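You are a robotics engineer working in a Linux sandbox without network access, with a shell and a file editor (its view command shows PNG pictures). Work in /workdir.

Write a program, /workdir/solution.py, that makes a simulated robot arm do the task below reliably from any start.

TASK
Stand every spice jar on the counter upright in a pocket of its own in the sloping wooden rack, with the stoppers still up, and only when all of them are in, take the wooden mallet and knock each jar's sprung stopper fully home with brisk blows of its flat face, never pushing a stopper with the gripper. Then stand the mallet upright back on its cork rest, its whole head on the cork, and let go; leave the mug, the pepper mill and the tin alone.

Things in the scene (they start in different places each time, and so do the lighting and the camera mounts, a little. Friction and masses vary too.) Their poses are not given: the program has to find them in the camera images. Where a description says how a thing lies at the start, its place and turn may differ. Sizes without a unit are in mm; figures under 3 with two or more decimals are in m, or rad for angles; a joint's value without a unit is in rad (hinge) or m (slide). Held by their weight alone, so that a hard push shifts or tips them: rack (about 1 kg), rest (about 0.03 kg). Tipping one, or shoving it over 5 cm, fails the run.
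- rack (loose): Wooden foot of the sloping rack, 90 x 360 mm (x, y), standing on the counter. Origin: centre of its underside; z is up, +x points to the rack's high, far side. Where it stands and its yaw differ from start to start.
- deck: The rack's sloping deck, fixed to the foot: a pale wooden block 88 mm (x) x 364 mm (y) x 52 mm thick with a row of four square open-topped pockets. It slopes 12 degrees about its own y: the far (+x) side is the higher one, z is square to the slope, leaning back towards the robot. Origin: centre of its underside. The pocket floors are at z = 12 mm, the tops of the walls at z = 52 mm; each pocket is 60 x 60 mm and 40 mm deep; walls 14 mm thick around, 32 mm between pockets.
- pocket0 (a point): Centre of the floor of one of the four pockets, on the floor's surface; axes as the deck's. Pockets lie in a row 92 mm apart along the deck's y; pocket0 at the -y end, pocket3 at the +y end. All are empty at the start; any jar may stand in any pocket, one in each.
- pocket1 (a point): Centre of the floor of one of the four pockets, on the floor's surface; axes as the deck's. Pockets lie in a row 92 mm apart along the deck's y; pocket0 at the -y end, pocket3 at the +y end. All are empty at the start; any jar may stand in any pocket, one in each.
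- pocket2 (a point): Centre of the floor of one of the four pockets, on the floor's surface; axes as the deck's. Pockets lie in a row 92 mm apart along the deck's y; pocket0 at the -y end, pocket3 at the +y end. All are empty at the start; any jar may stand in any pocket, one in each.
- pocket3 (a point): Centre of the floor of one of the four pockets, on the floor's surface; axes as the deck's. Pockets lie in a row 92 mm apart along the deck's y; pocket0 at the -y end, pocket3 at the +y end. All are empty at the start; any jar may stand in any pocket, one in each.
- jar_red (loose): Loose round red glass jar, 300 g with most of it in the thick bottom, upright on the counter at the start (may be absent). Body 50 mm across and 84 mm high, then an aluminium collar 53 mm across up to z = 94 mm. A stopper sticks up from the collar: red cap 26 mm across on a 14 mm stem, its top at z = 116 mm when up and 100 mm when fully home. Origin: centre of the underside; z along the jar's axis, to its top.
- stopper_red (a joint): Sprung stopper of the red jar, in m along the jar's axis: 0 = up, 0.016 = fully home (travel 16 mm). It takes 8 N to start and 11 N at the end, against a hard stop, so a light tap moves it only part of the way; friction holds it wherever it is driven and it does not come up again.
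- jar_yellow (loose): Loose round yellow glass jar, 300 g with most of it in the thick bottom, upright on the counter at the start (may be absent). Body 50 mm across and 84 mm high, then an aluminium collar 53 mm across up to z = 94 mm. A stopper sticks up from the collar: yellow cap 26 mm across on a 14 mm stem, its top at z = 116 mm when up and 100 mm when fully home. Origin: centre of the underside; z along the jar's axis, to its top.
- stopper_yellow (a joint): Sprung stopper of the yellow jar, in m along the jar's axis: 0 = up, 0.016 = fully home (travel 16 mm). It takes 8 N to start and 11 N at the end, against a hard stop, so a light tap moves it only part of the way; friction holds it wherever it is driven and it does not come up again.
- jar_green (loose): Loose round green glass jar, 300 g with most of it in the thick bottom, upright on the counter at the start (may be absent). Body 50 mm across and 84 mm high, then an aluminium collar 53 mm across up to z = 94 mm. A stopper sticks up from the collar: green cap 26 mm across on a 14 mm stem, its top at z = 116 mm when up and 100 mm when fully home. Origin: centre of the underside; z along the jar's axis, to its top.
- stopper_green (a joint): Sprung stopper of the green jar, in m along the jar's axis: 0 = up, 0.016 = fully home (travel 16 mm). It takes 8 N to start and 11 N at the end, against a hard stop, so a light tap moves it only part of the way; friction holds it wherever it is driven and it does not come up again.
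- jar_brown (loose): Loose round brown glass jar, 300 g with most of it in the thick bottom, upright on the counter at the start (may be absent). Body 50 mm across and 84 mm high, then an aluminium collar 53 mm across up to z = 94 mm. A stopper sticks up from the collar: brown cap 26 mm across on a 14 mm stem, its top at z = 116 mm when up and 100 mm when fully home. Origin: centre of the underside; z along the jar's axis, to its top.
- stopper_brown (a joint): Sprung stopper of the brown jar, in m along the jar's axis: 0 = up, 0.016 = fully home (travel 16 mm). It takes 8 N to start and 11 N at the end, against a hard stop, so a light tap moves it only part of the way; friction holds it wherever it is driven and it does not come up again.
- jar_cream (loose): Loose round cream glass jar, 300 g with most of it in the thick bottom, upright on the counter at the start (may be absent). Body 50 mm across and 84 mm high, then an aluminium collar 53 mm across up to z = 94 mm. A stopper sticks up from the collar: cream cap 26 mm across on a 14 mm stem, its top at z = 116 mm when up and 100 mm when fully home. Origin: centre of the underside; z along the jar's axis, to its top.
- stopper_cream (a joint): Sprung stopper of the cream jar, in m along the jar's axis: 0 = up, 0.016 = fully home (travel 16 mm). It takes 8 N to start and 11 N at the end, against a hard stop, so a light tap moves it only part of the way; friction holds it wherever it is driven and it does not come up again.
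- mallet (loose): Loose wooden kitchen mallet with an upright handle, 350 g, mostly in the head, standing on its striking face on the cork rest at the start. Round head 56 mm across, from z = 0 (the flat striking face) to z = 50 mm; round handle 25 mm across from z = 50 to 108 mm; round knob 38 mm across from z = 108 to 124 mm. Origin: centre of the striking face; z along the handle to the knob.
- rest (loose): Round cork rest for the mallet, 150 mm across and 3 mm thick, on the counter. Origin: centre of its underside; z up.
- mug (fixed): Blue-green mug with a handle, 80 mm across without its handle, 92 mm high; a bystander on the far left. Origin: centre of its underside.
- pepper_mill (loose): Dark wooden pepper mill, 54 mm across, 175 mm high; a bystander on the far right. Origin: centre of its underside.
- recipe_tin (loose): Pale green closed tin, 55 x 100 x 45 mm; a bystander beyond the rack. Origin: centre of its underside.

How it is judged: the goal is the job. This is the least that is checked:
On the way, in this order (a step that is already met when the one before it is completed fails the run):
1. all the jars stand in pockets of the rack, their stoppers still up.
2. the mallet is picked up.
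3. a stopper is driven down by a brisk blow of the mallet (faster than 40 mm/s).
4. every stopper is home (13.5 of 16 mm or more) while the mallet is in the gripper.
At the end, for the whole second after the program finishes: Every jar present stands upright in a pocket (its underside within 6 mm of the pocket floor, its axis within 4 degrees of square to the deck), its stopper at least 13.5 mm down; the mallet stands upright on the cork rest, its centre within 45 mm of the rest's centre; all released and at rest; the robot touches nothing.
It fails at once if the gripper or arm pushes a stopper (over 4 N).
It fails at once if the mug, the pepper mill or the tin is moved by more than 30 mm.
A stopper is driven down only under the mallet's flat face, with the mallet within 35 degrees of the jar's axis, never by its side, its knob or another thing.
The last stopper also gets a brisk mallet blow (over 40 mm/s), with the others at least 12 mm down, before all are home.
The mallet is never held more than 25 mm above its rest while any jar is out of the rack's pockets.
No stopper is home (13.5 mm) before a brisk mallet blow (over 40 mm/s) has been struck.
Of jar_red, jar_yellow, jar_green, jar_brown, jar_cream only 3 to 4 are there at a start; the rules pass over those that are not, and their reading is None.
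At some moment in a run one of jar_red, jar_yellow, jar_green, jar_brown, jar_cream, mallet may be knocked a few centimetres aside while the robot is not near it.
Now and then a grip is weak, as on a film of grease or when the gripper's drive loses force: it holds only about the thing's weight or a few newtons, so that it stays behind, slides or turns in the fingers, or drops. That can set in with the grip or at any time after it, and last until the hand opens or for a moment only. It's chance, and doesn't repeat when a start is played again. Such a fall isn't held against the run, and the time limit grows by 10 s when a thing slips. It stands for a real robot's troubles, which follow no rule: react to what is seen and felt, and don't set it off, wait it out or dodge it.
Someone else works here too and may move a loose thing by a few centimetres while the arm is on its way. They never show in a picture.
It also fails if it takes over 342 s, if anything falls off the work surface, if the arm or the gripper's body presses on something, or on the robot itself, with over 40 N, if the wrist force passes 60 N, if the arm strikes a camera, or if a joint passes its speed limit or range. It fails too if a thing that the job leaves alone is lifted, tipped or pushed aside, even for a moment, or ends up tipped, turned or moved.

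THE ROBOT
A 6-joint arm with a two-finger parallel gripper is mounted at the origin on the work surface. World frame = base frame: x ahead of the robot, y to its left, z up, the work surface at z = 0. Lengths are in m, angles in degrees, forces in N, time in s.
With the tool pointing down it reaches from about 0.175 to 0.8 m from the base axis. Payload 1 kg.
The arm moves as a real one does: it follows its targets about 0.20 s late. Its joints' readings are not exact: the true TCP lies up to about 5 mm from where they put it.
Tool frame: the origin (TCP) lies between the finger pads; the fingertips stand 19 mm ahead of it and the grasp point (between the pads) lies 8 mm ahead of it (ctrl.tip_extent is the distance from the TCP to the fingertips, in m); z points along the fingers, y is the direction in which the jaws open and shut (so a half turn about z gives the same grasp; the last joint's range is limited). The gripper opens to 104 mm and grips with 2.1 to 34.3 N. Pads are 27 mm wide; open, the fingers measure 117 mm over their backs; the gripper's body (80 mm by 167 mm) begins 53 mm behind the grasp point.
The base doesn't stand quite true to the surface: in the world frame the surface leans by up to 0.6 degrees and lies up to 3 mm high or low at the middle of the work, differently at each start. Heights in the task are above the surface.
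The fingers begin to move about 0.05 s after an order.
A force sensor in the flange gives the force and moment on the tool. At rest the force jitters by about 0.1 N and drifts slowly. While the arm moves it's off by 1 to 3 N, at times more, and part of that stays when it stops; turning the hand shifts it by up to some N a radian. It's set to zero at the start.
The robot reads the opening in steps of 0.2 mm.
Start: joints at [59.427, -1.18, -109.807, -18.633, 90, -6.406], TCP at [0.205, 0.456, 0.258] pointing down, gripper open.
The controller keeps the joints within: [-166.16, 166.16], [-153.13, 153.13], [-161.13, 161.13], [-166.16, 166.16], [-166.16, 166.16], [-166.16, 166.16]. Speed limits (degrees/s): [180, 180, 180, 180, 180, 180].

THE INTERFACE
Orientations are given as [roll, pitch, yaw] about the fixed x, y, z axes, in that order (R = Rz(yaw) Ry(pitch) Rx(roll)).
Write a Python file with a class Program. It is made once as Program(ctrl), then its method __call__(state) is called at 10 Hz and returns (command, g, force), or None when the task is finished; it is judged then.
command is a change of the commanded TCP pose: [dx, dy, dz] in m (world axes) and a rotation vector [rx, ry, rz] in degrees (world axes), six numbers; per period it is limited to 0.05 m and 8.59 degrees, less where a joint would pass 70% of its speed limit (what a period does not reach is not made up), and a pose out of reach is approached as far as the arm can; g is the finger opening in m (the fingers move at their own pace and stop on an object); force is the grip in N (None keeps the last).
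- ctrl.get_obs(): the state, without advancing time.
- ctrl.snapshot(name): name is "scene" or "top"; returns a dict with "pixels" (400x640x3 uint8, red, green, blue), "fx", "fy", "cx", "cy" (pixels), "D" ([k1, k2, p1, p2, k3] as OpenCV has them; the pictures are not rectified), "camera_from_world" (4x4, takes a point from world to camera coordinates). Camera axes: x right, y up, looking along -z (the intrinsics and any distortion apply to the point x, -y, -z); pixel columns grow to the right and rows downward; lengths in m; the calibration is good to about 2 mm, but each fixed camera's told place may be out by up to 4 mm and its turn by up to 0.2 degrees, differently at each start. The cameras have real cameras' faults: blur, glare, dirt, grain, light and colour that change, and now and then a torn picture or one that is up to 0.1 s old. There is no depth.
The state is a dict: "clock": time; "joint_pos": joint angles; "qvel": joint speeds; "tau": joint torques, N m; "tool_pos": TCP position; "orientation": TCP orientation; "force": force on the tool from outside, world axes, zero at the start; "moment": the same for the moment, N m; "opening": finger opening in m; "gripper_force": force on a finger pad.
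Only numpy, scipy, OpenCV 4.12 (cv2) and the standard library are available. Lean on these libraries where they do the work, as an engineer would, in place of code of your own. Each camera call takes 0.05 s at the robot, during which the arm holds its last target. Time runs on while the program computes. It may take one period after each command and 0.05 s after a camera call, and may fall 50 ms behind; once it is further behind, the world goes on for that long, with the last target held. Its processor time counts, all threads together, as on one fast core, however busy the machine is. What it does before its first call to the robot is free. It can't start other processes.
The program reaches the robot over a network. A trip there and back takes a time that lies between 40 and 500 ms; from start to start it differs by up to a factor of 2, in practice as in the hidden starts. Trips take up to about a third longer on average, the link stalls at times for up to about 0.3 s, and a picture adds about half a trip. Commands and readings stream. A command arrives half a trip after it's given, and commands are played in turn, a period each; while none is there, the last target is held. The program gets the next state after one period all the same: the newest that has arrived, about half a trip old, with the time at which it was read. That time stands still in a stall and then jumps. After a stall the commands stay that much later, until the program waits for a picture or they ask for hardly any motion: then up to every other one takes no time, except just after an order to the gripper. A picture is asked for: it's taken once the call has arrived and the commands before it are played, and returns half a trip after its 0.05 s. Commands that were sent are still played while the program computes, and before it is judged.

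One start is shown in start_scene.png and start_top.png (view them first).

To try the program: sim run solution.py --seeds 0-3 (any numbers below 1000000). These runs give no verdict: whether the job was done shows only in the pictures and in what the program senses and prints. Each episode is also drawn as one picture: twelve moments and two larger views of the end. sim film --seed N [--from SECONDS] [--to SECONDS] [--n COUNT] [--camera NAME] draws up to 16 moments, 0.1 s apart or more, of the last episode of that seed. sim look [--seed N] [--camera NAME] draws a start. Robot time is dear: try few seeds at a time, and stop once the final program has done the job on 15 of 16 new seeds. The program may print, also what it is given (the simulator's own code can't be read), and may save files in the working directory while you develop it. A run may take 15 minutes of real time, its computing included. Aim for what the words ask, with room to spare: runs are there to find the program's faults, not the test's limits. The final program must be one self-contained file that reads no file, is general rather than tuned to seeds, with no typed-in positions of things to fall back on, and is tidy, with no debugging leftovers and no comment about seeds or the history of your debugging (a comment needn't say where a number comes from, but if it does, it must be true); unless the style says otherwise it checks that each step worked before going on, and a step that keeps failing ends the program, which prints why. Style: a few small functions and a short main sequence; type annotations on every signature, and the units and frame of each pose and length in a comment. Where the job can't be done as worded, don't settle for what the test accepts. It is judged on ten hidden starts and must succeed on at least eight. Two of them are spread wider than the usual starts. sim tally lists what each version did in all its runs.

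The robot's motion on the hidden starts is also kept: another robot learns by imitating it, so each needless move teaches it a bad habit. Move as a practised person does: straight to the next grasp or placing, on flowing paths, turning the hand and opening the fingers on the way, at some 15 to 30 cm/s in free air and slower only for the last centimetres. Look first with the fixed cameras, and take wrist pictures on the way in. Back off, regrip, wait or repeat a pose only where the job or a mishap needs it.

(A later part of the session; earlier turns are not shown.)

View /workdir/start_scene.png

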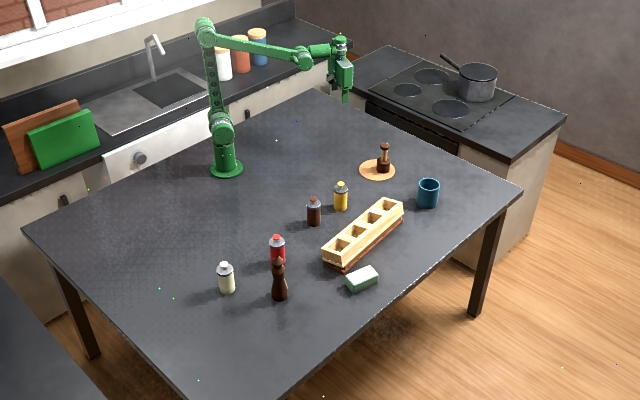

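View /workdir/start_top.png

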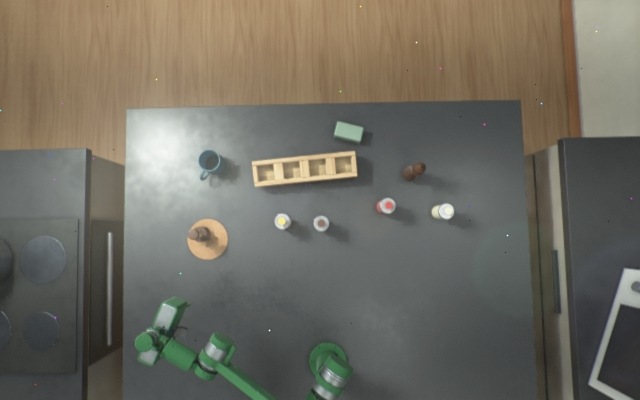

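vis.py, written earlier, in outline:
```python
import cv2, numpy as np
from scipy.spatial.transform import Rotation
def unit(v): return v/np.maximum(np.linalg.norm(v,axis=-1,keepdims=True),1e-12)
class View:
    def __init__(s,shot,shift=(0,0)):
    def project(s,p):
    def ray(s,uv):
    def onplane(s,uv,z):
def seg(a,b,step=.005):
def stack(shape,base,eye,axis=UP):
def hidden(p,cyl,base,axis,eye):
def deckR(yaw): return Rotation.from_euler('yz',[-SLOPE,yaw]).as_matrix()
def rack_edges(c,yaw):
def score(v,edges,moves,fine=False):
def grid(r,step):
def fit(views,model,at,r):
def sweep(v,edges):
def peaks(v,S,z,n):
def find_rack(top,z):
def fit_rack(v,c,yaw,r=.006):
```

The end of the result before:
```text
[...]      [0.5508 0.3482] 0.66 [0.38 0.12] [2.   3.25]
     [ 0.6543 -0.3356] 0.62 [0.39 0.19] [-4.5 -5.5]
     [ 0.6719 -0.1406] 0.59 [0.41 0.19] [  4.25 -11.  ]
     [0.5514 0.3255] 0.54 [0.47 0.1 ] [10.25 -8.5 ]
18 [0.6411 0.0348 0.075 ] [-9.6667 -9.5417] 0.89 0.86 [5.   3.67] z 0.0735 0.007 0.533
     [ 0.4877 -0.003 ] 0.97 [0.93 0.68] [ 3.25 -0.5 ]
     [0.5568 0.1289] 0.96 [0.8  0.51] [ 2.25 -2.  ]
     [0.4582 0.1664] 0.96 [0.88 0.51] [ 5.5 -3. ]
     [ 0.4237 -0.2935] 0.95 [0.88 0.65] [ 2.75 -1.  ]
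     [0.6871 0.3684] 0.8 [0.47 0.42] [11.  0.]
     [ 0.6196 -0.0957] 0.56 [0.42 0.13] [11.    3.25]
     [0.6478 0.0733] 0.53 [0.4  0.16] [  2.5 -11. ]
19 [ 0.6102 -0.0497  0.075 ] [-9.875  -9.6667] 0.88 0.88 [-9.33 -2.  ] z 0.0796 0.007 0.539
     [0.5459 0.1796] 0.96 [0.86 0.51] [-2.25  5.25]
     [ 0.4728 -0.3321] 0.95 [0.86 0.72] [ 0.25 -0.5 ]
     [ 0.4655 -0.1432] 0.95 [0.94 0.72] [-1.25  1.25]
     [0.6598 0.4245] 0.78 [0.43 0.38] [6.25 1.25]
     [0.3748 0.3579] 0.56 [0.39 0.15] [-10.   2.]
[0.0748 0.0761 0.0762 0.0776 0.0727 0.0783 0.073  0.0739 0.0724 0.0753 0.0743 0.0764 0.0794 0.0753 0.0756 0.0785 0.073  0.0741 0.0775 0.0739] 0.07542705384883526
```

```bash
cd /workdir; cat > h.py <<'E'
import sys; sys.path.insert(0,'/workdir')
import pickle,time
def down(psi): return Rotation.from_euler('xz',[np.pi,psi])
class Program:
    def __init__(s,c):
        s.c=c;s.gen=None;s.log=[];s.shots=[];s.g=.104;s.f=30.;s.tag='';s.info={}
    def __call__(s,st):
        s.st=st
        if s.gen is None:
            s.p=st['tool_pos'].copy();s.R=Rotation.from_euler('xyz',st['orientation'],degrees=True);s.gen=s.main()
        try: p,R=next(s.gen)
        except StopIteration:
            f='/workdir/data/e%d.pkl'%int(time.time()*1e6);pickle.dump((s.log,s.shots,s.info),open(f,'wb'));print(f);return None
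        cmd=np.r_[p-s.p,(R*s.R.inv()).as_rotvec(degrees=True)];s.p,s.R=p.copy(),R
        s.log.append(dict(st,cmd=p.copy(),cR=R.as_quat(),g=s.g,tag=s.tag))
        return cmd,s.g,s.f
    def wait(s,n):
        for i in range(n): yield s.p,s.R
    def go(s,p,R=None,v=.2):
        R=s.R if R is None else R;p0,R0=s.p.copy(),s.R;w=(R*R0.inv()).as_rotvec()
        n=int(np.ceil(max(np.linalg.norm(p-p0)/v,np.linalg.norm(w)/.8,.2)*10))
        for i in range(1,n+1):
            u=(1-np.cos(np.pi*i/n))/2;yield p0+u*(p-p0),Rotation.from_rotvec(u*w)*R0
    def snap(s,tag):
        s.shots.append((tag,s.c.snapshot('top'),s.c.snapshot('scene'),s.c.get_obs()))
    def probe(s,d,F,v=.005,far=.03):
        f0=s.st['force'].copy();p0=s.p.copy()
        while -(s.st['force']-f0)@d<F and np.linalg.norm(s.p-p0)<far: yield s.p+d*v*.1,s.R
        r=s.st['tool_pos'].copy();return r
    def main(s):
        s.snap('start');top=View(s.shots[0][1]);c,yaw,q=find_rack(top,.0755)
        e=stack(((.0265,0,.094),(.013,.11,.116)),np.array([top.eye[0],top.eye[1]+1e-4,0]),top.eye)[:33]
        P,sv=peaks(top,sweep(top,e),.094,3);P[:,2]=0
        J=[fit([top],lambda a,e:stack(JAR,a,e),p,.006)[0] for p in P]
        J.sort(key=lambda j:j[0]);j=J[0]
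        s.info=dict(c=c,yaw=yaw,j=j)
        R=down(np.pi/2+yaw);D=deckR(yaw);n=D[:,2]
        s.tag='approach';s.g=.09
        yield from s.go(j+.19*UP,R);yield from s.wait(6);s.snap('hover')
        s.tag='down';yield from s.go(j+.093*UP);yield from s.wait(6);s.snap('open')
        s.tag='close'
        while s.g>.04: s.g-=.002;yield s.p,s.R
        yield from s.wait(4);s.snap('closed')
        s.tag='lift';yield from s.go(j+.23*UP);yield from s.wait(6)
        k=c+D[:,1]*.046;Rt=Rotation.from_rotvec(-SLOPE*D[:,1])*R
        s.tag='carry';yield from s.go(k+n*.15,Rt);yield from s.go(k+n*.103,Rt);yield from s.wait(6);s.snap('above')
        s.tag='insert';s.f=12;r=yield from s.probe(-n,3,.01,.03);yield from s.wait(5);s.snap('in');print('in',(r-k)@D)
        if (r-k)@n<.085:
          p0=s.p.copy();s.f=30
          for d in(D[:,0],-D[:,0],D[:,1],-D[:,1]):
            s.tag='probe';r=yield from s.probe(d,1.2,.004,.014);print('wall',(r-k)@D);yield from s.go(p0);yield from s.wait(5)
          s.f=10;yield from s.wait(4)
          s.tag='floor';r=yield from s.probe(-n,3,.01,.04);print('floor',(r-k)@D);yield from s.wait(5)
          s.tag='slip';yield from s.probe(-n,30,.005,.004);yield from s.wait(5)
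          s.tag='release';s.g=.075;yield from s.wait(8);s.snap('released')
          yield from s.go(s.p+n*.08);yield from s.wait(4);s.snap('away')
E
cat vis.py h.py > e1.py; sim run e1.py --seeds 4 | tee e1.log
```

```text
seed 4: ran (34.33 s, 0.63 s of it while the program computed)
  peaks (forces smoothed over 0.04 s; joint_speed as a share of its limit): {'wrist_N': 11.8, 'joint_speed': 0.32}
  printed:
    in [0.00158102 0.00074156 0.07608935]
    wall [0.00785933 0.00053678 0.07349821]
    wall [-0.00038466  0.00043235  0.07421627]
    wall [0.00179929 0.00305241 0.07350531]
    wall [ 0.00161689 -0.00584413  0.07352743]
    floor [0.003058   0.00203412 0.06239076]
    /workdir/data/e1799217481779608.pkl
seed 4 drawn, picture: /workdir/pics/film_23_4.png
1 run
```

```bash
cd /workdir; python3 -c "import matplotlib; print(matplotlib.__version__)"; cat > show.py <<'E'
import pickle,sys,numpy as np,cv2
np.set_printoptions(precision=2,suppress=True,linewidth=200)
log,shots,info=pickle.load(open(sys.argv[1],'rb'))
for l in log:
    if l['tag'] in sys.argv[2:]: print('%6.2f %-7s'%(l['clock'],l['tag']),l['cmd']*1e3,(l['tool_pos']-l['cmd'])*1e3,l['force'],l['moment']*100,'%.1f %.1f %.1f'%(l['g']*1e3,l['opening']*1e3,l['gripper_force']))
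E
f=data/e1799217481779608.pkl; python3 show.py $f down close lift insert floor slip release; python3 - <<'E'
from vis import *
import pickle
log,shots,info=pickle.load(open('data/e1799217481779608.pkl','rb'))
rows=[]
for cam in(1,2):
  r=[]
  for t in shots[1:]:
    v=View(t[cam]);u=v.project(t[3]['tool_pos']+.03*UP).astype(int)
    r.append(cv2.resize(t[cam]['pixels'][u[1]-50:u[1]+50,u[0]-40:u[0]+40,::-1],None,fx=6,fy=6,interpolation=cv2.INTER_CUBIC))
  rows.append(r)
cv2.imwrite('pics/z.png',np.vstack([np.hstack(rows[1][:4]),np.hstack([rows[1][5],rows[1][6],rows[0][0],rows[0][3]])]))
E
```

View /workdir/pics/z.png

View /workdir/pics/film_23_4.png

```text
  5.22 down    [ 424.85 -228.45  180.74] [ 1.71  0.49 10.15] [ 1.18  0.65 -0.48] [ 1.25 -2.79  0.03] 90.0 90.0 0.0
  5.65 down    [ 424.85 -228.45  156.49] [ 1.76  0.34 34.38] [ 1.24  0.66 -0.23] [ 2.53 -2.02 -0.54] 90.0 90.0 0.0
  5.76 down    [ 424.85 -228.45  126.51] [ 2.32 -0.07 64.13] [ 0.81  0.74 -0.04] [2.65 0.03 1.49] 90.0 90.0 0.0
  5.86 down    [ 424.85 -228.45  102.26] [ 3.37 -0.83 83.19] [ 1.51 -0.78  1.09] [-1.6  -6.25  2.95] 90.0 90.0 0.0
  5.96 down    [ 424.85 -228.45   93.  ] [ 3.75 -0.99 76.19] [ 1.09 -0.47  0.48] [-1.52 -3.82  1.56] 90.0 90.0 0.0
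  6.06 down    [ 424.85 -228.45   93.  ] [ 3.88 -0.95 52.55] [ 1.59  0.1  -0.32] [-0.31 -0.82 -0.81] 90.0 90.0 0.0
  6.16 down    [ 424.85 -228.45   93.  ] [ 3.19 -0.82 28.98] [ 1.22 -0.48 -1.26] [ 0.21 -4.73  2.37] 90.0 90.0 0.0
  6.25 down    [ 424.85 -228.45   93.  ] [ 2.62 -0.41 14.14] [0.96 0.24 0.32] [ 1.26 -6.6   2.22] 90.0 90.0 0.0
  6.36 down    [ 424.85 -228.45   93.  ] [ 2.42 -0.3   6.04] [ 0.25 -1.01  0.37] [-3.33 -2.97  0.31] 90.0 90.0 0.0
  6.46 down    [ 424.85 -228.45   93.  ] [ 2.33 -0.24  3.26] [ 0.92  0.09 -0.15] [ 1.3  -2.43  0.99] 90.0 90.0 0.0
  6.56 down    [ 424.85 -228.45   93.  ] [ 2.18 -0.14  2.11] [1.02 0.16 0.76] [ 0.34 -3.34  0.65] 90.0 90.0 0.0
  6.66 close   [ 424.85 -228.45   93.  ] [ 2.03 -0.04  1.57] [ 1.   -0.57  0.67] [-1.38 -2.56  1.76] 88.0 90.0 0.0
  7.08 close   [ 424.85 -228.45   93.  ] [1.73 0.17 0.93] [ 1.93 -0.67  0.49] [-4.18 -5.83  1.45] 86.0 90.0 0.0
  7.18 close   [ 424.85 -228.45   93.  ] [1.71 0.18 0.9 ] [ 2.16 -0.67  0.63] [-1.41 -3.94  1.77] 84.0 88.5 0.0
  7.28 close   [ 424.85 -228.45   93.  ] [1.7  0.19 0.89] [ 2.14 -0.67  0.49] [-1.47 -4.51  1.2 ] 82.0 86.5 0.0
  7.38 close   [ 424.85 -228.45   93.  ] [1.7  0.19 0.88] [ 2.02 -0.57  0.48] [-2.66 -6.49  2.95] 80.0 84.5 0.0
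  7.48 close   [ 424.85 -228.45   93.  ] [1.7  0.2  0.87] [ 1.92 -0.71  0.76] [-1.6  -5.58  2.58] 78.0 82.5 0.0
  7.58 close   [ 424.85 -228.45   93.  ] [1.69 0.2  0.87] [ 1.96 -0.48  0.41] [-2.92 -5.47  1.15] 76.0 80.4 0.0
  7.68 close   [ 424.85 -228.45   93.  ] [1.69 0.19 0.87] [ 2.1  -0.71  0.27] [-2.71 -7.49  2.64] 74.0 78.4 0.0
  7.78 close   [ 424.85 -228.45   93.  ] [1.69 0.19 0.87] [ 2.04 -0.49  0.48] [-1.94 -6.22  2.41] 72.0 76.4 0.0
  7.88 close   [ 424.85 -228.45   93.  ] [1.69 0.19 0.87] [ 2.41 -0.64  0.36] [-1.8  -5.86  2.04] 70.0 74.5 0.0
  7.98 close   [ 424.85 -228.45   93.  ] [1.69 0.19 0.87] [ 2.21 -0.24  0.39] [-0.67 -6.76  1.56] 68.0 72.5 0.0
  8.08 close   [ 424.85 -228.45   93.  ] [1.69 0.19 0.87] [ 2.15 -0.44  0.34] [-1.61 -7.59  2.56] 66.0 70.5 0.0
  8.18 close   [ 424.85 -228.45   93.  ] [1.69 0.19 0.87] [ 2.16 -0.34  0.21] [-1.56 -5.77  2.31] 64.0 68.6 0.0
  8.28 close   [ 424.85 -228.45   93.  ] [1.69 0.19 0.87] [ 2.08 -0.3   0.43] [-2.46 -6.13  2.18] 62.0 66.6 0.0
  8.38 close   [ 424.85 -228.45   93.  ] [1.69 0.19 0.87] [ 2.41 -0.39  0.16] [-0.93 -6.8   2.05] 60.0 64.6 0.0
  8.48 close   [ 424.85 -228.45   93.  ] [1.69 0.19 0.87] [ 2.   -0.34  0.26] [-0.46 -6.12  2.32] 58.0 62.6 0.0
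  8.58 close   [ 424.85 -228.45   93.  ] [1.69 0.19 0.87] [ 2.14 -0.24  0.3 ] [-1.99 -5.32  1.88] 56.0 60.5 0.0
  8.68 close   [ 424.85 -228.45   93.  ] [1.69 0.19 0.87] [ 2.17 -0.27  0.42] [ 0.07 -5.5   3.11] 54.0 58.5 0.0
  8.78 close   [ 424.85 -228.45   93.  ] [1.69 0.19 0.87] [ 2.21 -0.27  0.33] [-2.28 -7.71 -0.26] 52.0 56.5 0.0
  8.88 close   [ 424.85 -228.45   93.  ] [1.83 0.24 0.95] [ 2.86 -0.22  0.57] [ -3.07 -18.92   1.33] 50.0 54.6 0.4
  8.97 close   [ 424.85 -228.45   93.  ] [1.95 0.53 0.93] [ 2.07 -0.66  0.48] [-3.46 -4.82  0.78] 48.0 52.8 7.3
  9.08 close   [ 424.85 -228.45   93.  ] [1.96 0.53 0.93] [ 1.87 -0.33  0.79] [-1.36 -4.4   1.44] 46.0 52.2 30.0
  9.18 close   [ 424.85 -228.45   93.  ] [1.96 0.53 0.93] [ 1.56 -0.08  1.03] [ 1.13 -0.51  2.13] 44.0 52.2 30.0
  9.28 close   [ 424.85 -228.45   93.  ] [1.96 0.52 0.93] [ 1.74 -0.11  0.75] [ 0.73 -2.72  0.01] 42.0 52.2 30.0
  9.38 close   [ 424.85 -228.45   93.  ] [1.95 0.52 0.93] [ 1.57 -0.16  1.08] [-0.71 -1.59  1.  ] 40.0 52.2 30.0
  9.48 close   [ 424.85 -228.45   93.  ] [1.96 0.52 0.93] [ 1.68 -0.32  1.07] [-1.34 -1.2   2.07] 40.0 52.2 30.0
  9.58 close   [ 424.85 -228.45   93.  ] [1.96 0.52 0.93] [ 1.73 -0.29  1.12] [ 0.55 -2.45  1.06] 40.0 52.2 30.0
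  9.68 close   [ 424.85 -228.45   93.  ] [1.95 0.52 0.93] [ 1.69 -0.11  1.09] [ 0.19 -2.17  1.27] 40.0 52.2 30.0
  9.78 close   [ 424.85 -228.45   93.  ] [1.95 0.52 0.93] [ 1.64 -0.32  1.01] [ 1.1  -0.67  1.  ] 40.0 52.2 30.0
  9.88 lift    [ 424.85 -228.45   99.78] [ 1.96  0.52 -5.85] [ 1.69 -0.3   1.16] [ 0.7  -1.12 -0.68] 40.0 52.2 30.0
 10.31 lift    [ 424.85 -228.45  118.79] [  1.96   0.52 -24.86] [ 1.77 -0.28  1.06] [ 1.04 -1.08  0.65] 40.0 52.2 28.1
 10.41 lift    [ 424.85 -228.45  146.26] [  1.79   0.66 -52.32] [ 1.92 -0.83 -0.1 ] [-11.29 -23.18  -0.76] 40.0 52.2 28.1
 10.51 lift    [ 424.85 -228.45  176.74] [ -0.78   1.64 -81.05] [ 0.53 -0.18 -4.61] [ 0.63 -2.28  0.6 ] 40.0 52.2 28.1
 10.61 lift    [ 424.85 -228.45  204.21] [ -1.61   1.77 -97.1 ] [ 0.22  0.16 -5.07] [1.8  5.19 1.15] 40.0 52.2 30.0
 10.71 lift    [ 424.85 -228.45  223.22] [ -0.65   1.27 -95.84] [ 1.06 -0.31 -4.68] [ 0.52 -3.12  0.26] 40.0 52.2 30.0
 10.81 lift    [ 424.85 -228.45  230.  ] [  0.09   0.8  -77.64] [ 1.41 -0.8  -4.02] [-2.28 -3.92  2.97] 40.0 52.2 30.0
 10.91 lift    [ 424.85 -228.45  230.  ] [  0.8    0.33 -51.06] [ 0.73 -0.48 -3.28] [-0.43 -2.38  1.23] 40.0 52.2 30.0
 11.01 lift    [ 424.85 -228.45  230.  ] [  1.05   0.15 -28.33] [ 0.98  0.36 -2.28] [-1.29 -5.31  2.63] 40.0 52.2 30.0
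 11.10 lift    [ 424.85 -228.45  230.  ] [  0.82   0.28 -14.7 ] [ 0.63  0.75 -2.94] [-0.05 -2.41  1.39] 40.0 52.2 30.0
 11.21 lift    [ 424.85 -228.45  230.  ] [ 0.42  0.55 -7.01] [ 0.64 -0.3  -2.93] [-1.59 -1.27  2.09] 40.0 52.2 30.0
 11.31 lift    [ 424.85 -228.45  230.  ] [ 0.62  0.55 -3.49] [ 0.69  0.1  -3.63] [ 1.4  -0.44  0.6 ] 40.0 52.2 30.0
 11.41 lift    [ 424.85 -228.45  230.  ] [ 0.93  0.47 -1.62] [ 0.71  0.57 -3.76] [ 0.52 -0.96  1.1 ] 40.0 52.2 30.0
 14.01 insert  [669.18 -18.07 175.27] [ 1.69 -1.39  2.69] [ 1.09  0.43 -2.59] [ 0.73 25.83  2.35] 40.0 52.2 30.0
 14.43 insert  [669.39 -18.11 174.29] [1.39 2.06 2.92] [ 1.03  0.16 -3.75] [ 4.37 25.56  1.88] 40.0 52.6 12.0
 14.53 insert  [669.59 -18.14 173.31] [1.22 1.99 3.8 ] [ 1.02  0.22 -3.24] [ 4.32 25.88  1.66] 40.0 52.6 12.0
 14.63 insert  [669.8  -18.18 172.34] [1.12 1.63 4.25] [ 1.08  0.41 -2.98] [ 5.46 25.66  2.39] 40.0 52.6 12.0
 14.73 insert  [670.   -18.21 171.36] [1.01 1.08 4.34] [ 0.97  0.1  -3.81] [ 4.24 26.76  0.61] 40.0 52.6 12.0
 14.82 insert  [670.21 -18.25 170.38] [0.96 0.52 4.46] [ 1.09 -0.43 -3.25] [ 2.5  25.9   0.65] 40.0 52.6 12.0
 14.93 insert  [670.41 -18.28 169.4 ] [ 0.93 -0.17  4.49] [ 1.27 -0.4  -3.43] [ 2.42 24.89  1.35] 40.0 52.6 12.0
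 15.03 insert  [670.62 -18.32 168.42] [ 0.93 -1.    4.42] [ 0.95 -0.61 -3.86] [ 1.74 26.61 -0.37] 40.0 52.6 12.0
 15.13 insert  [670.82 -18.35 167.45] [ 0.88 -1.67  4.45] [ 1.51 -0.65 -3.9 ] [-0.17 26.09 -0.12] 40.0 52.6 12.0
 15.23 insert  [671.03 -18.38 166.47] [ 0.91 -1.38  4.5 ] [ 1.14 -0.18 -3.77] [ 6.16 26.19  2.62] 40.0 52.6 12.0
 15.32 insert  [671.23 -18.42 165.49] [ 0.9  -0.92  4.6 ] [ 1.03 -0.23 -3.97] [ 2.96 27.49  0.75] 40.0 52.6 12.0
 15.43 insert  [671.44 -18.45 164.51] [ 0.93 -0.39  4.53] [ 0.57 -0.04 -2.86] [ 4.37 26.76  2.04] 40.0 52.6 12.0
 15.53 insert  [671.64 -18.49 163.53] [ 0.94 -0.02  4.53] [ 1.05 -0.48 -3.7 ] [ 2.77 23.27  2.16] 40.0 52.6 12.0
 15.63 insert  [671.85 -18.52 162.56] [0.95 0.21 4.53] [ 0.77 -0.3  -2.99] [ 3.48 24.36  1.45] 40.0 52.6 12.0
 15.73 insert  [672.05 -18.56 161.58] [0.95 0.32 4.53] [ 0.88 -0.29 -3.36] [ 2.12 27.06  0.18] 40.0 52.6 12.0
 15.82 insert  [672.26 -18.59 160.6 ] [0.93 0.39 4.61] [ 0.2  -0.3  -3.04] [ 3.39 27.37 -0.21] 40.0 52.6 12.0
 15.93 insert  [672.46 -18.63 159.62] [0.97 0.4  4.55] [ 1.01  0.07 -3.32] [ 2.92 20.17  0.07] 40.0 52.6 12.0
 15.98 insert  [672.67 -18.66 158.64] [0.9  0.43 5.13] [ 0.37 -0.08 -3.84] [ 4.36 27.45  0.53] 40.0 52.6 12.0
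 16.13 insert  [672.87 -18.7  157.66] [0.91 0.43 4.45] [ 0.37 -0.16 -3.61] [ 2.95 28.88  0.73] 40.0 52.6 12.0
 16.23 insert  [673.08 -18.73 156.69] [0.92 0.46 4.49] [-0.63 -0.28 -3.8 ] [ 4.48 28.49 -0.42] 40.0 52.6 12.0
 16.33 insert  [673.28 -18.77 155.71] [0.93 0.47 4.5 ] [ 0.19 -1.   -3.78] [ 1.67 28.95 -2.05] 40.0 52.6 12.0
 16.43 insert  [673.49 -18.8  154.73] [0.91 0.49 4.58] [ 0.07 -0.44 -3.03] [ 2.29 28.06 -0.32] 40.0 52.6 12.0
 16.53 insert  [673.69 -18.84 153.75] [0.92 0.5  4.49] [ 1.07  0.06 -3.44] [ 4.89 24.86  1.61] 40.0 52.6 12.0
 16.63 insert  [673.9  -18.87 152.77] [0.92 0.51 4.48] [ 1.21  0.22 -3.6 ] [ 5.51 25.67  2.33] 40.0 52.6 12.0
 16.73 insert  [674.1  -18.91 151.8 ] [0.91 0.53 4.47] [ 0.82  0.2  -3.43] [ 4.72 24.75 -0.4 ] 40.0 52.6 12.0
 16.83 insert  [674.31 -18.94 150.82] [0.9  0.54 4.46] [ 0.46 -0.37 -3.29] [ 3.31 25.86  0.01] 40.0 52.6 12.0
 16.93 insert  [674.51 -18.98 149.84] [0.89 0.55 4.44] [ 0.45 -0.5  -3.17] [ 2.08 27.8   0.05] 40.0 52.6 12.0
 17.03 insert  [674.72 -19.01 148.86] [0.87 0.57 4.42] [ 0.83 -0.05 -3.2 ] [ 3.75 27.33 -0.36] 40.0 52.6 12.0
 17.12 insert  [674.92 -19.05 147.88] [0.84 0.58 4.47] [ 0.01  0.12 -3.32] [ 3.57 26.83  1.01] 40.0 52.6 12.0
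 17.23 insert  [675.13 -19.08 146.9 ] [0.82 0.6  4.45] [ 0.82 -0.74 -3.4 ] [ 1.64 26.13 -1.5 ] 40.0 52.6 12.0
 17.33 insert  [675.13 -19.08 146.9 ] [1.02 0.58 3.35] [ 0.74  0.36 -3.43] [ 4.03 26.26  0.3 ] 40.0 52.6 12.0
 17.43 insert  [675.13 -19.08 146.9 ] [1.2  0.57 2.34] [ 1.02 -0.02 -3.57] [ 3.62 23.37  1.38] 40.0 52.6 12.0
 17.53 insert  [675.13 -19.08 146.9 ] [1.34 0.55 1.37] [ 1.09  0.85 -3.31] [ 4.92 25.25  1.34] 40.0 52.6 12.0
 17.62 insert  [675.13 -19.08 146.9 ] [1.43 0.55 0.9 ] [ 1.13  0.4  -3.52] [ 6.23 23.52  0.69] 40.0 52.6 12.0
 17.73 insert  [675.13 -19.08 146.9 ] [1.48 0.54 0.69] [ 1.26  0.57 -3.53] [ 6.36 22.14  2.12] 40.0 52.6 12.0
 27.26 floor   [675.33 -19.12 145.93] [1.47 0.49 1.85] [ 1.12  0.08 -2.8 ] [ 4.79 23.47  1.18] 40.0 52.6 10.0
 27.35 floor   [675.54 -19.15 144.95] [ 1.27 -0.15  2.82] [ 1.39  0.5  -2.41] [ 4.   23.99  1.64] 40.0 52.6 10.0
 27.46 floor   [675.74 -19.19 143.97] [ 1.06 -1.02  3.72] [ 1.01  0.15 -3.18] [ 4.99 23.54  2.03] 40.0 52.6 10.0
 27.56 floor   [675.95 -19.22 142.99] [ 0.84 -1.19  4.05] [ 0.67  0.16 -3.24] [ 4.92 26.66  0.82] 40.0 52.6 10.0
 27.66 floor   [676.15 -19.26 142.01] [ 0.82 -1.17  4.27] [ 0.44 -0.23 -2.9 ] [ 2.01 25.08 -0.23] 40.0 52.6 10.0
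 27.76 floor   [676.36 -19.29 141.04] [ 0.81 -0.97  4.33] [ 0.64 -0.55 -3.96] [ 2.84 27.25  1.18] 40.0 52.6 10.0
 27.86 floor   [676.56 -19.33 140.06] [ 0.87 -0.58  4.43] [ 1.03 -0.32 -3.07] [ 2.39 24.17  0.76] 40.0 52.6 10.0
 27.96 floor   [676.77 -19.36 139.08] [ 0.91 -0.14  4.48] [ 0.31 -0.24 -3.11] [ 3.84 26.15  0.04] 40.0 52.6 10.0
 28.06 floor   [676.97 -19.4  138.1 ] [0.92 0.14 4.5 ] [ 0.29 -0.11 -3.83] [ 2.32 26.86  1.4 ] 40.0 52.6 10.0
 28.16 floor   [677.18 -19.43 137.12] [0.93 0.27 4.51] [ 0.17 -0.2  -4.23] [ 3.93 27.61  1.04] 40.0 52.6 10.0
 28.26 floor   [677.38 -19.47 136.15] [0.95 0.37 4.52] [ 0.83 -0.63 -4.24] [ 2.09 25.11  1.63] 40.0 52.6 10.0
 28.36 floor   [677.59 -19.5  135.17] [0.95 0.38 4.53] [ 0.87 -1.04 -3.3 ] [ 0.68 25.69  0.36] 40.0 52.6 10.0
 28.46 floor   [677.79 -19.54 134.19] [0.95 0.4  4.53] [ 1.03 -0.69 -3.35] [ 3.19 23.27 -0.76] 40.0 52.6 10.0
 28.55 floor   [677.99 -19.57 133.21] [0.93 0.42 4.61] [ 0.86 -0.89 -3.13] [ 1.27 25.41 -0.74] 40.0 52.6 10.0
 28.66 floor   [678.2  -19.61 132.23] [1.18 0.51 5.  ] [ 0.29 -0.24 -1.88] [ 1.09 27.15  1.55] 40.0 52.6 10.0
 28.76 floor   [678.4  -19.64 131.25] [1.61 1.1  5.93] [-0.66  0.47 -0.56] [ 5.7  44.29  1.89] 40.0 52.6 10.0
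 28.86 floor   [678.4  -19.64 131.25] [2.19 1.69 5.91] [-2.34 -0.02  1.58] [ 4.38 61.05 -2.8 ] 40.0 52.6 10.0
 28.96 floor   [678.4  -19.64 131.25] [2.84 2.52 5.92] [-4.44  0.56  4.79] [ 2.08 76.09 -2.23] 40.0 52.6 10.0
 29.06 floor   [678.4  -19.64 131.25] [3.44 1.9  5.85] [-3.    0.87  5.45] [ 4.81 61.21 -0.12] 40.0 52.6 10.0
 29.16 floor   [678.4  -19.64 131.25] [3.76 1.83 5.8 ] [-3.52  1.39  5.9 ] [ 8.43 68.35 -0.79] 40.0 52.6 10.0
 29.26 floor   [678.4  -19.64 131.25] [3.89 1.78 5.78] [-3.88  1.06  5.41] [ 8.72 70.14 -0.34] 40.0 52.6 10.0
 29.36 slip    [678.51 -19.66 130.77] [3.84 1.79 6.26] [-3.74  1.24  5.57] [ 7.74 69.54 -2.41] 40.0 52.6 10.0
 29.46 slip    [678.61 -19.68 130.28] [3.75 1.81 6.74] [-3.67  1.01  5.54] [ 9.12 69.48 -0.69] 40.0 52.6 10.0
 29.56 slip    [678.71 -19.69 129.79] [3.68 1.82 7.22] [-3.95  0.87  5.68] [ 9.45 70.5  -0.66] 40.0 52.6 10.0
 29.65 slip    [678.81 -19.71 129.3 ] [3.73 1.82 7.68] [-4.23  1.06  5.64] [ 7.17 70.52 -0.72] 40.0 52.6 10.0
 29.76 slip    [678.92 -19.73 128.81] [3.89 1.81 8.12] [-4.56  0.27  6.08] [ 6.53 70.14 -2.92] 40.0 52.6 10.0
 29.86 slip    [679.02 -19.75 128.32] [4.08 1.8  8.56] [-4.35  0.57  6.8 ] [ 8.57 68.52 -0.58] 40.0 52.6 10.0
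 29.96 slip    [679.12 -19.76 127.83] [4.28 1.78 8.99] [-4.39  0.19  7.33] [ 4.91 67.13 -2.1 ] 40.0 52.6 10.0
 30.06 slip    [679.22 -19.78 127.34] [4.49 1.76 9.42] [-4.57  0.29  7.66] [ 4.58 67.07 -2.33] 40.0 52.6 10.0
 30.15 slip    [679.33 -19.8  126.85] [4.67 1.75 9.85] [-4.78  0.83  8.26] [ 6.47 64.43 -1.99] 40.0 52.6 10.0
 30.25 slip    [679.33 -19.8  126.85] [4.99 1.72 9.8 ] [-4.56  0.88  8.53] [ 5.44 65.21 -1.75] 40.0 52.6 10.0
 30.36 slip    [679.33 -19.8  126.85] [5.33 1.68 9.73] [-4.6   1.53  8.78] [ 7.8  63.39 -2.29] 40.0 52.6 10.0
 30.45 slip    [679.33 -19.8  126.85] [5.6  1.65 9.69] [-4.43  1.22  8.75] [ 6.58 59.61 -0.91] 40.0 52.6 10.0
 30.56 slip    [679.33 -19.8  126.85] [5.77 1.63 9.66] [-4.77  1.38  9.14] [ 7.77 62.84 -3.15] 40.0 52.6 10.0
 30.66 slip    [679.33 -19.8  126.85] [5.83 1.62 9.65] [-4.94  1.69  9.09] [ 8.72 61.71 -1.67] 40.0 52.6 10.0
 30.76 release [679.33 -19.8  126.85] [5.86 1.62 9.64] [-4.92  1.62  9.1 ] [10.1  62.   -1.32] 75.0 52.6 10.0
 30.86 release [679.33 -19.8  126.85] [5.87 1.62 9.64] [-4.83  1.71  9.21] [ 8.41 62.91 -1.82] 75.0 52.6 10.0
 30.96 release [679.33 -19.8  126.85] [4.12 2.31 5.2 ] [ 0.58 -0.29 -1.68] [ 2.61 13.15  0.12] 75.0 62.4 0.0
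 31.06 release [679.33 -19.8  126.85] [3.24 2.01 2.7 ] [ 0.74  0.37 -0.41] [1.62 9.86 0.48] 75.0 73.5 0.0
 31.16 release [679.33 -19.8  126.85] [2.69 1.39 1.72] [ 1.35 -0.33 -0.4 ] [ 2.64  9.2  -0.4 ] 75.0 74.9 0.0
 31.26 release [679.33 -19.8  126.85] [2.29 0.7  1.17] [ 1.11 -0.36 -0.27] [ 2.78  7.63 -0.05] 75.0 75.1 0.0
 31.35 release [679.33 -19.8  126.85] [ 2.05 -0.02  0.88] [ 0.92 -0.11 -0.25] [-0.24  9.48  0.58] 75.0 75.1 0.0
 31.46 release [679.33 -19.8  126.85] [ 1.87 -0.94  0.67] [ 0.43 -0.14 -0.11] [2.18 8.56 0.88] 75.0 75.1 0.0
 31.56 release [676.93 -19.39 138.31] [  4.15  -2.28 -10.9 ] [ 0.09 -0.63 -0.26] [ 2.03  9.54 -0.11] 75.0 75.1 0.0
 31.98 release [671.13 -18.4  165.98] [  9.84  -3.4  -38.71] [ 0.68 -0.33 -0.56] [-0.79  9.18 -0.03] 75.0 75.1 0.0
 32.08 release [665.33 -17.41 193.64] [ 14.85  -4.29 -66.69] [ 0.04 -0.77 -1.2 ] [ 1.69 11.85 -1.01] 75.0 75.1 0.0
 32.18 release [662.93 -17.01 205.1 ] [ 15.2   -4.47 -71.5 ] [ 1.21  0.4  -1.96] [3.22 9.56 0.32] 75.0 75.1 0.0
 32.27 release [662.93 -17.01 205.1 ] [ 12.57  -3.54 -54.74] [ 0.81 -0.32 -1.9 ] [2.91 8.89 1.12] 75.0 75.1 0.0
 32.38 release [662.93 -17.01 205.1 ] [  7.83  -2.47 -30.92] [ 0.22 -0.73 -0.41] [1.32 8.55 0.48] 75.0 75.1 0.0
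 32.48 release [662.93 -17.01 205.1 ] [  4.51  -1.53 -13.98] [ 0.7  -0.06 -0.68] [1.74 8.27 1.22] 75.0 75.1 0.0
 32.58 release [662.93 -17.01 205.1 ] [ 2.58 -0.57 -5.81] [ 1.09 -0.19 -0.58] [3.72 7.29 1.23] 75.0 75.1 0.0
Traceback (most recent call last):
  File "<string>", line 1, in <module>
    import matplotlib; print(matplotlib.__version__)
    ^^^^^^^^^^^^^^^^^
ModuleNotFoundError: No module named 'matplotlib'
```

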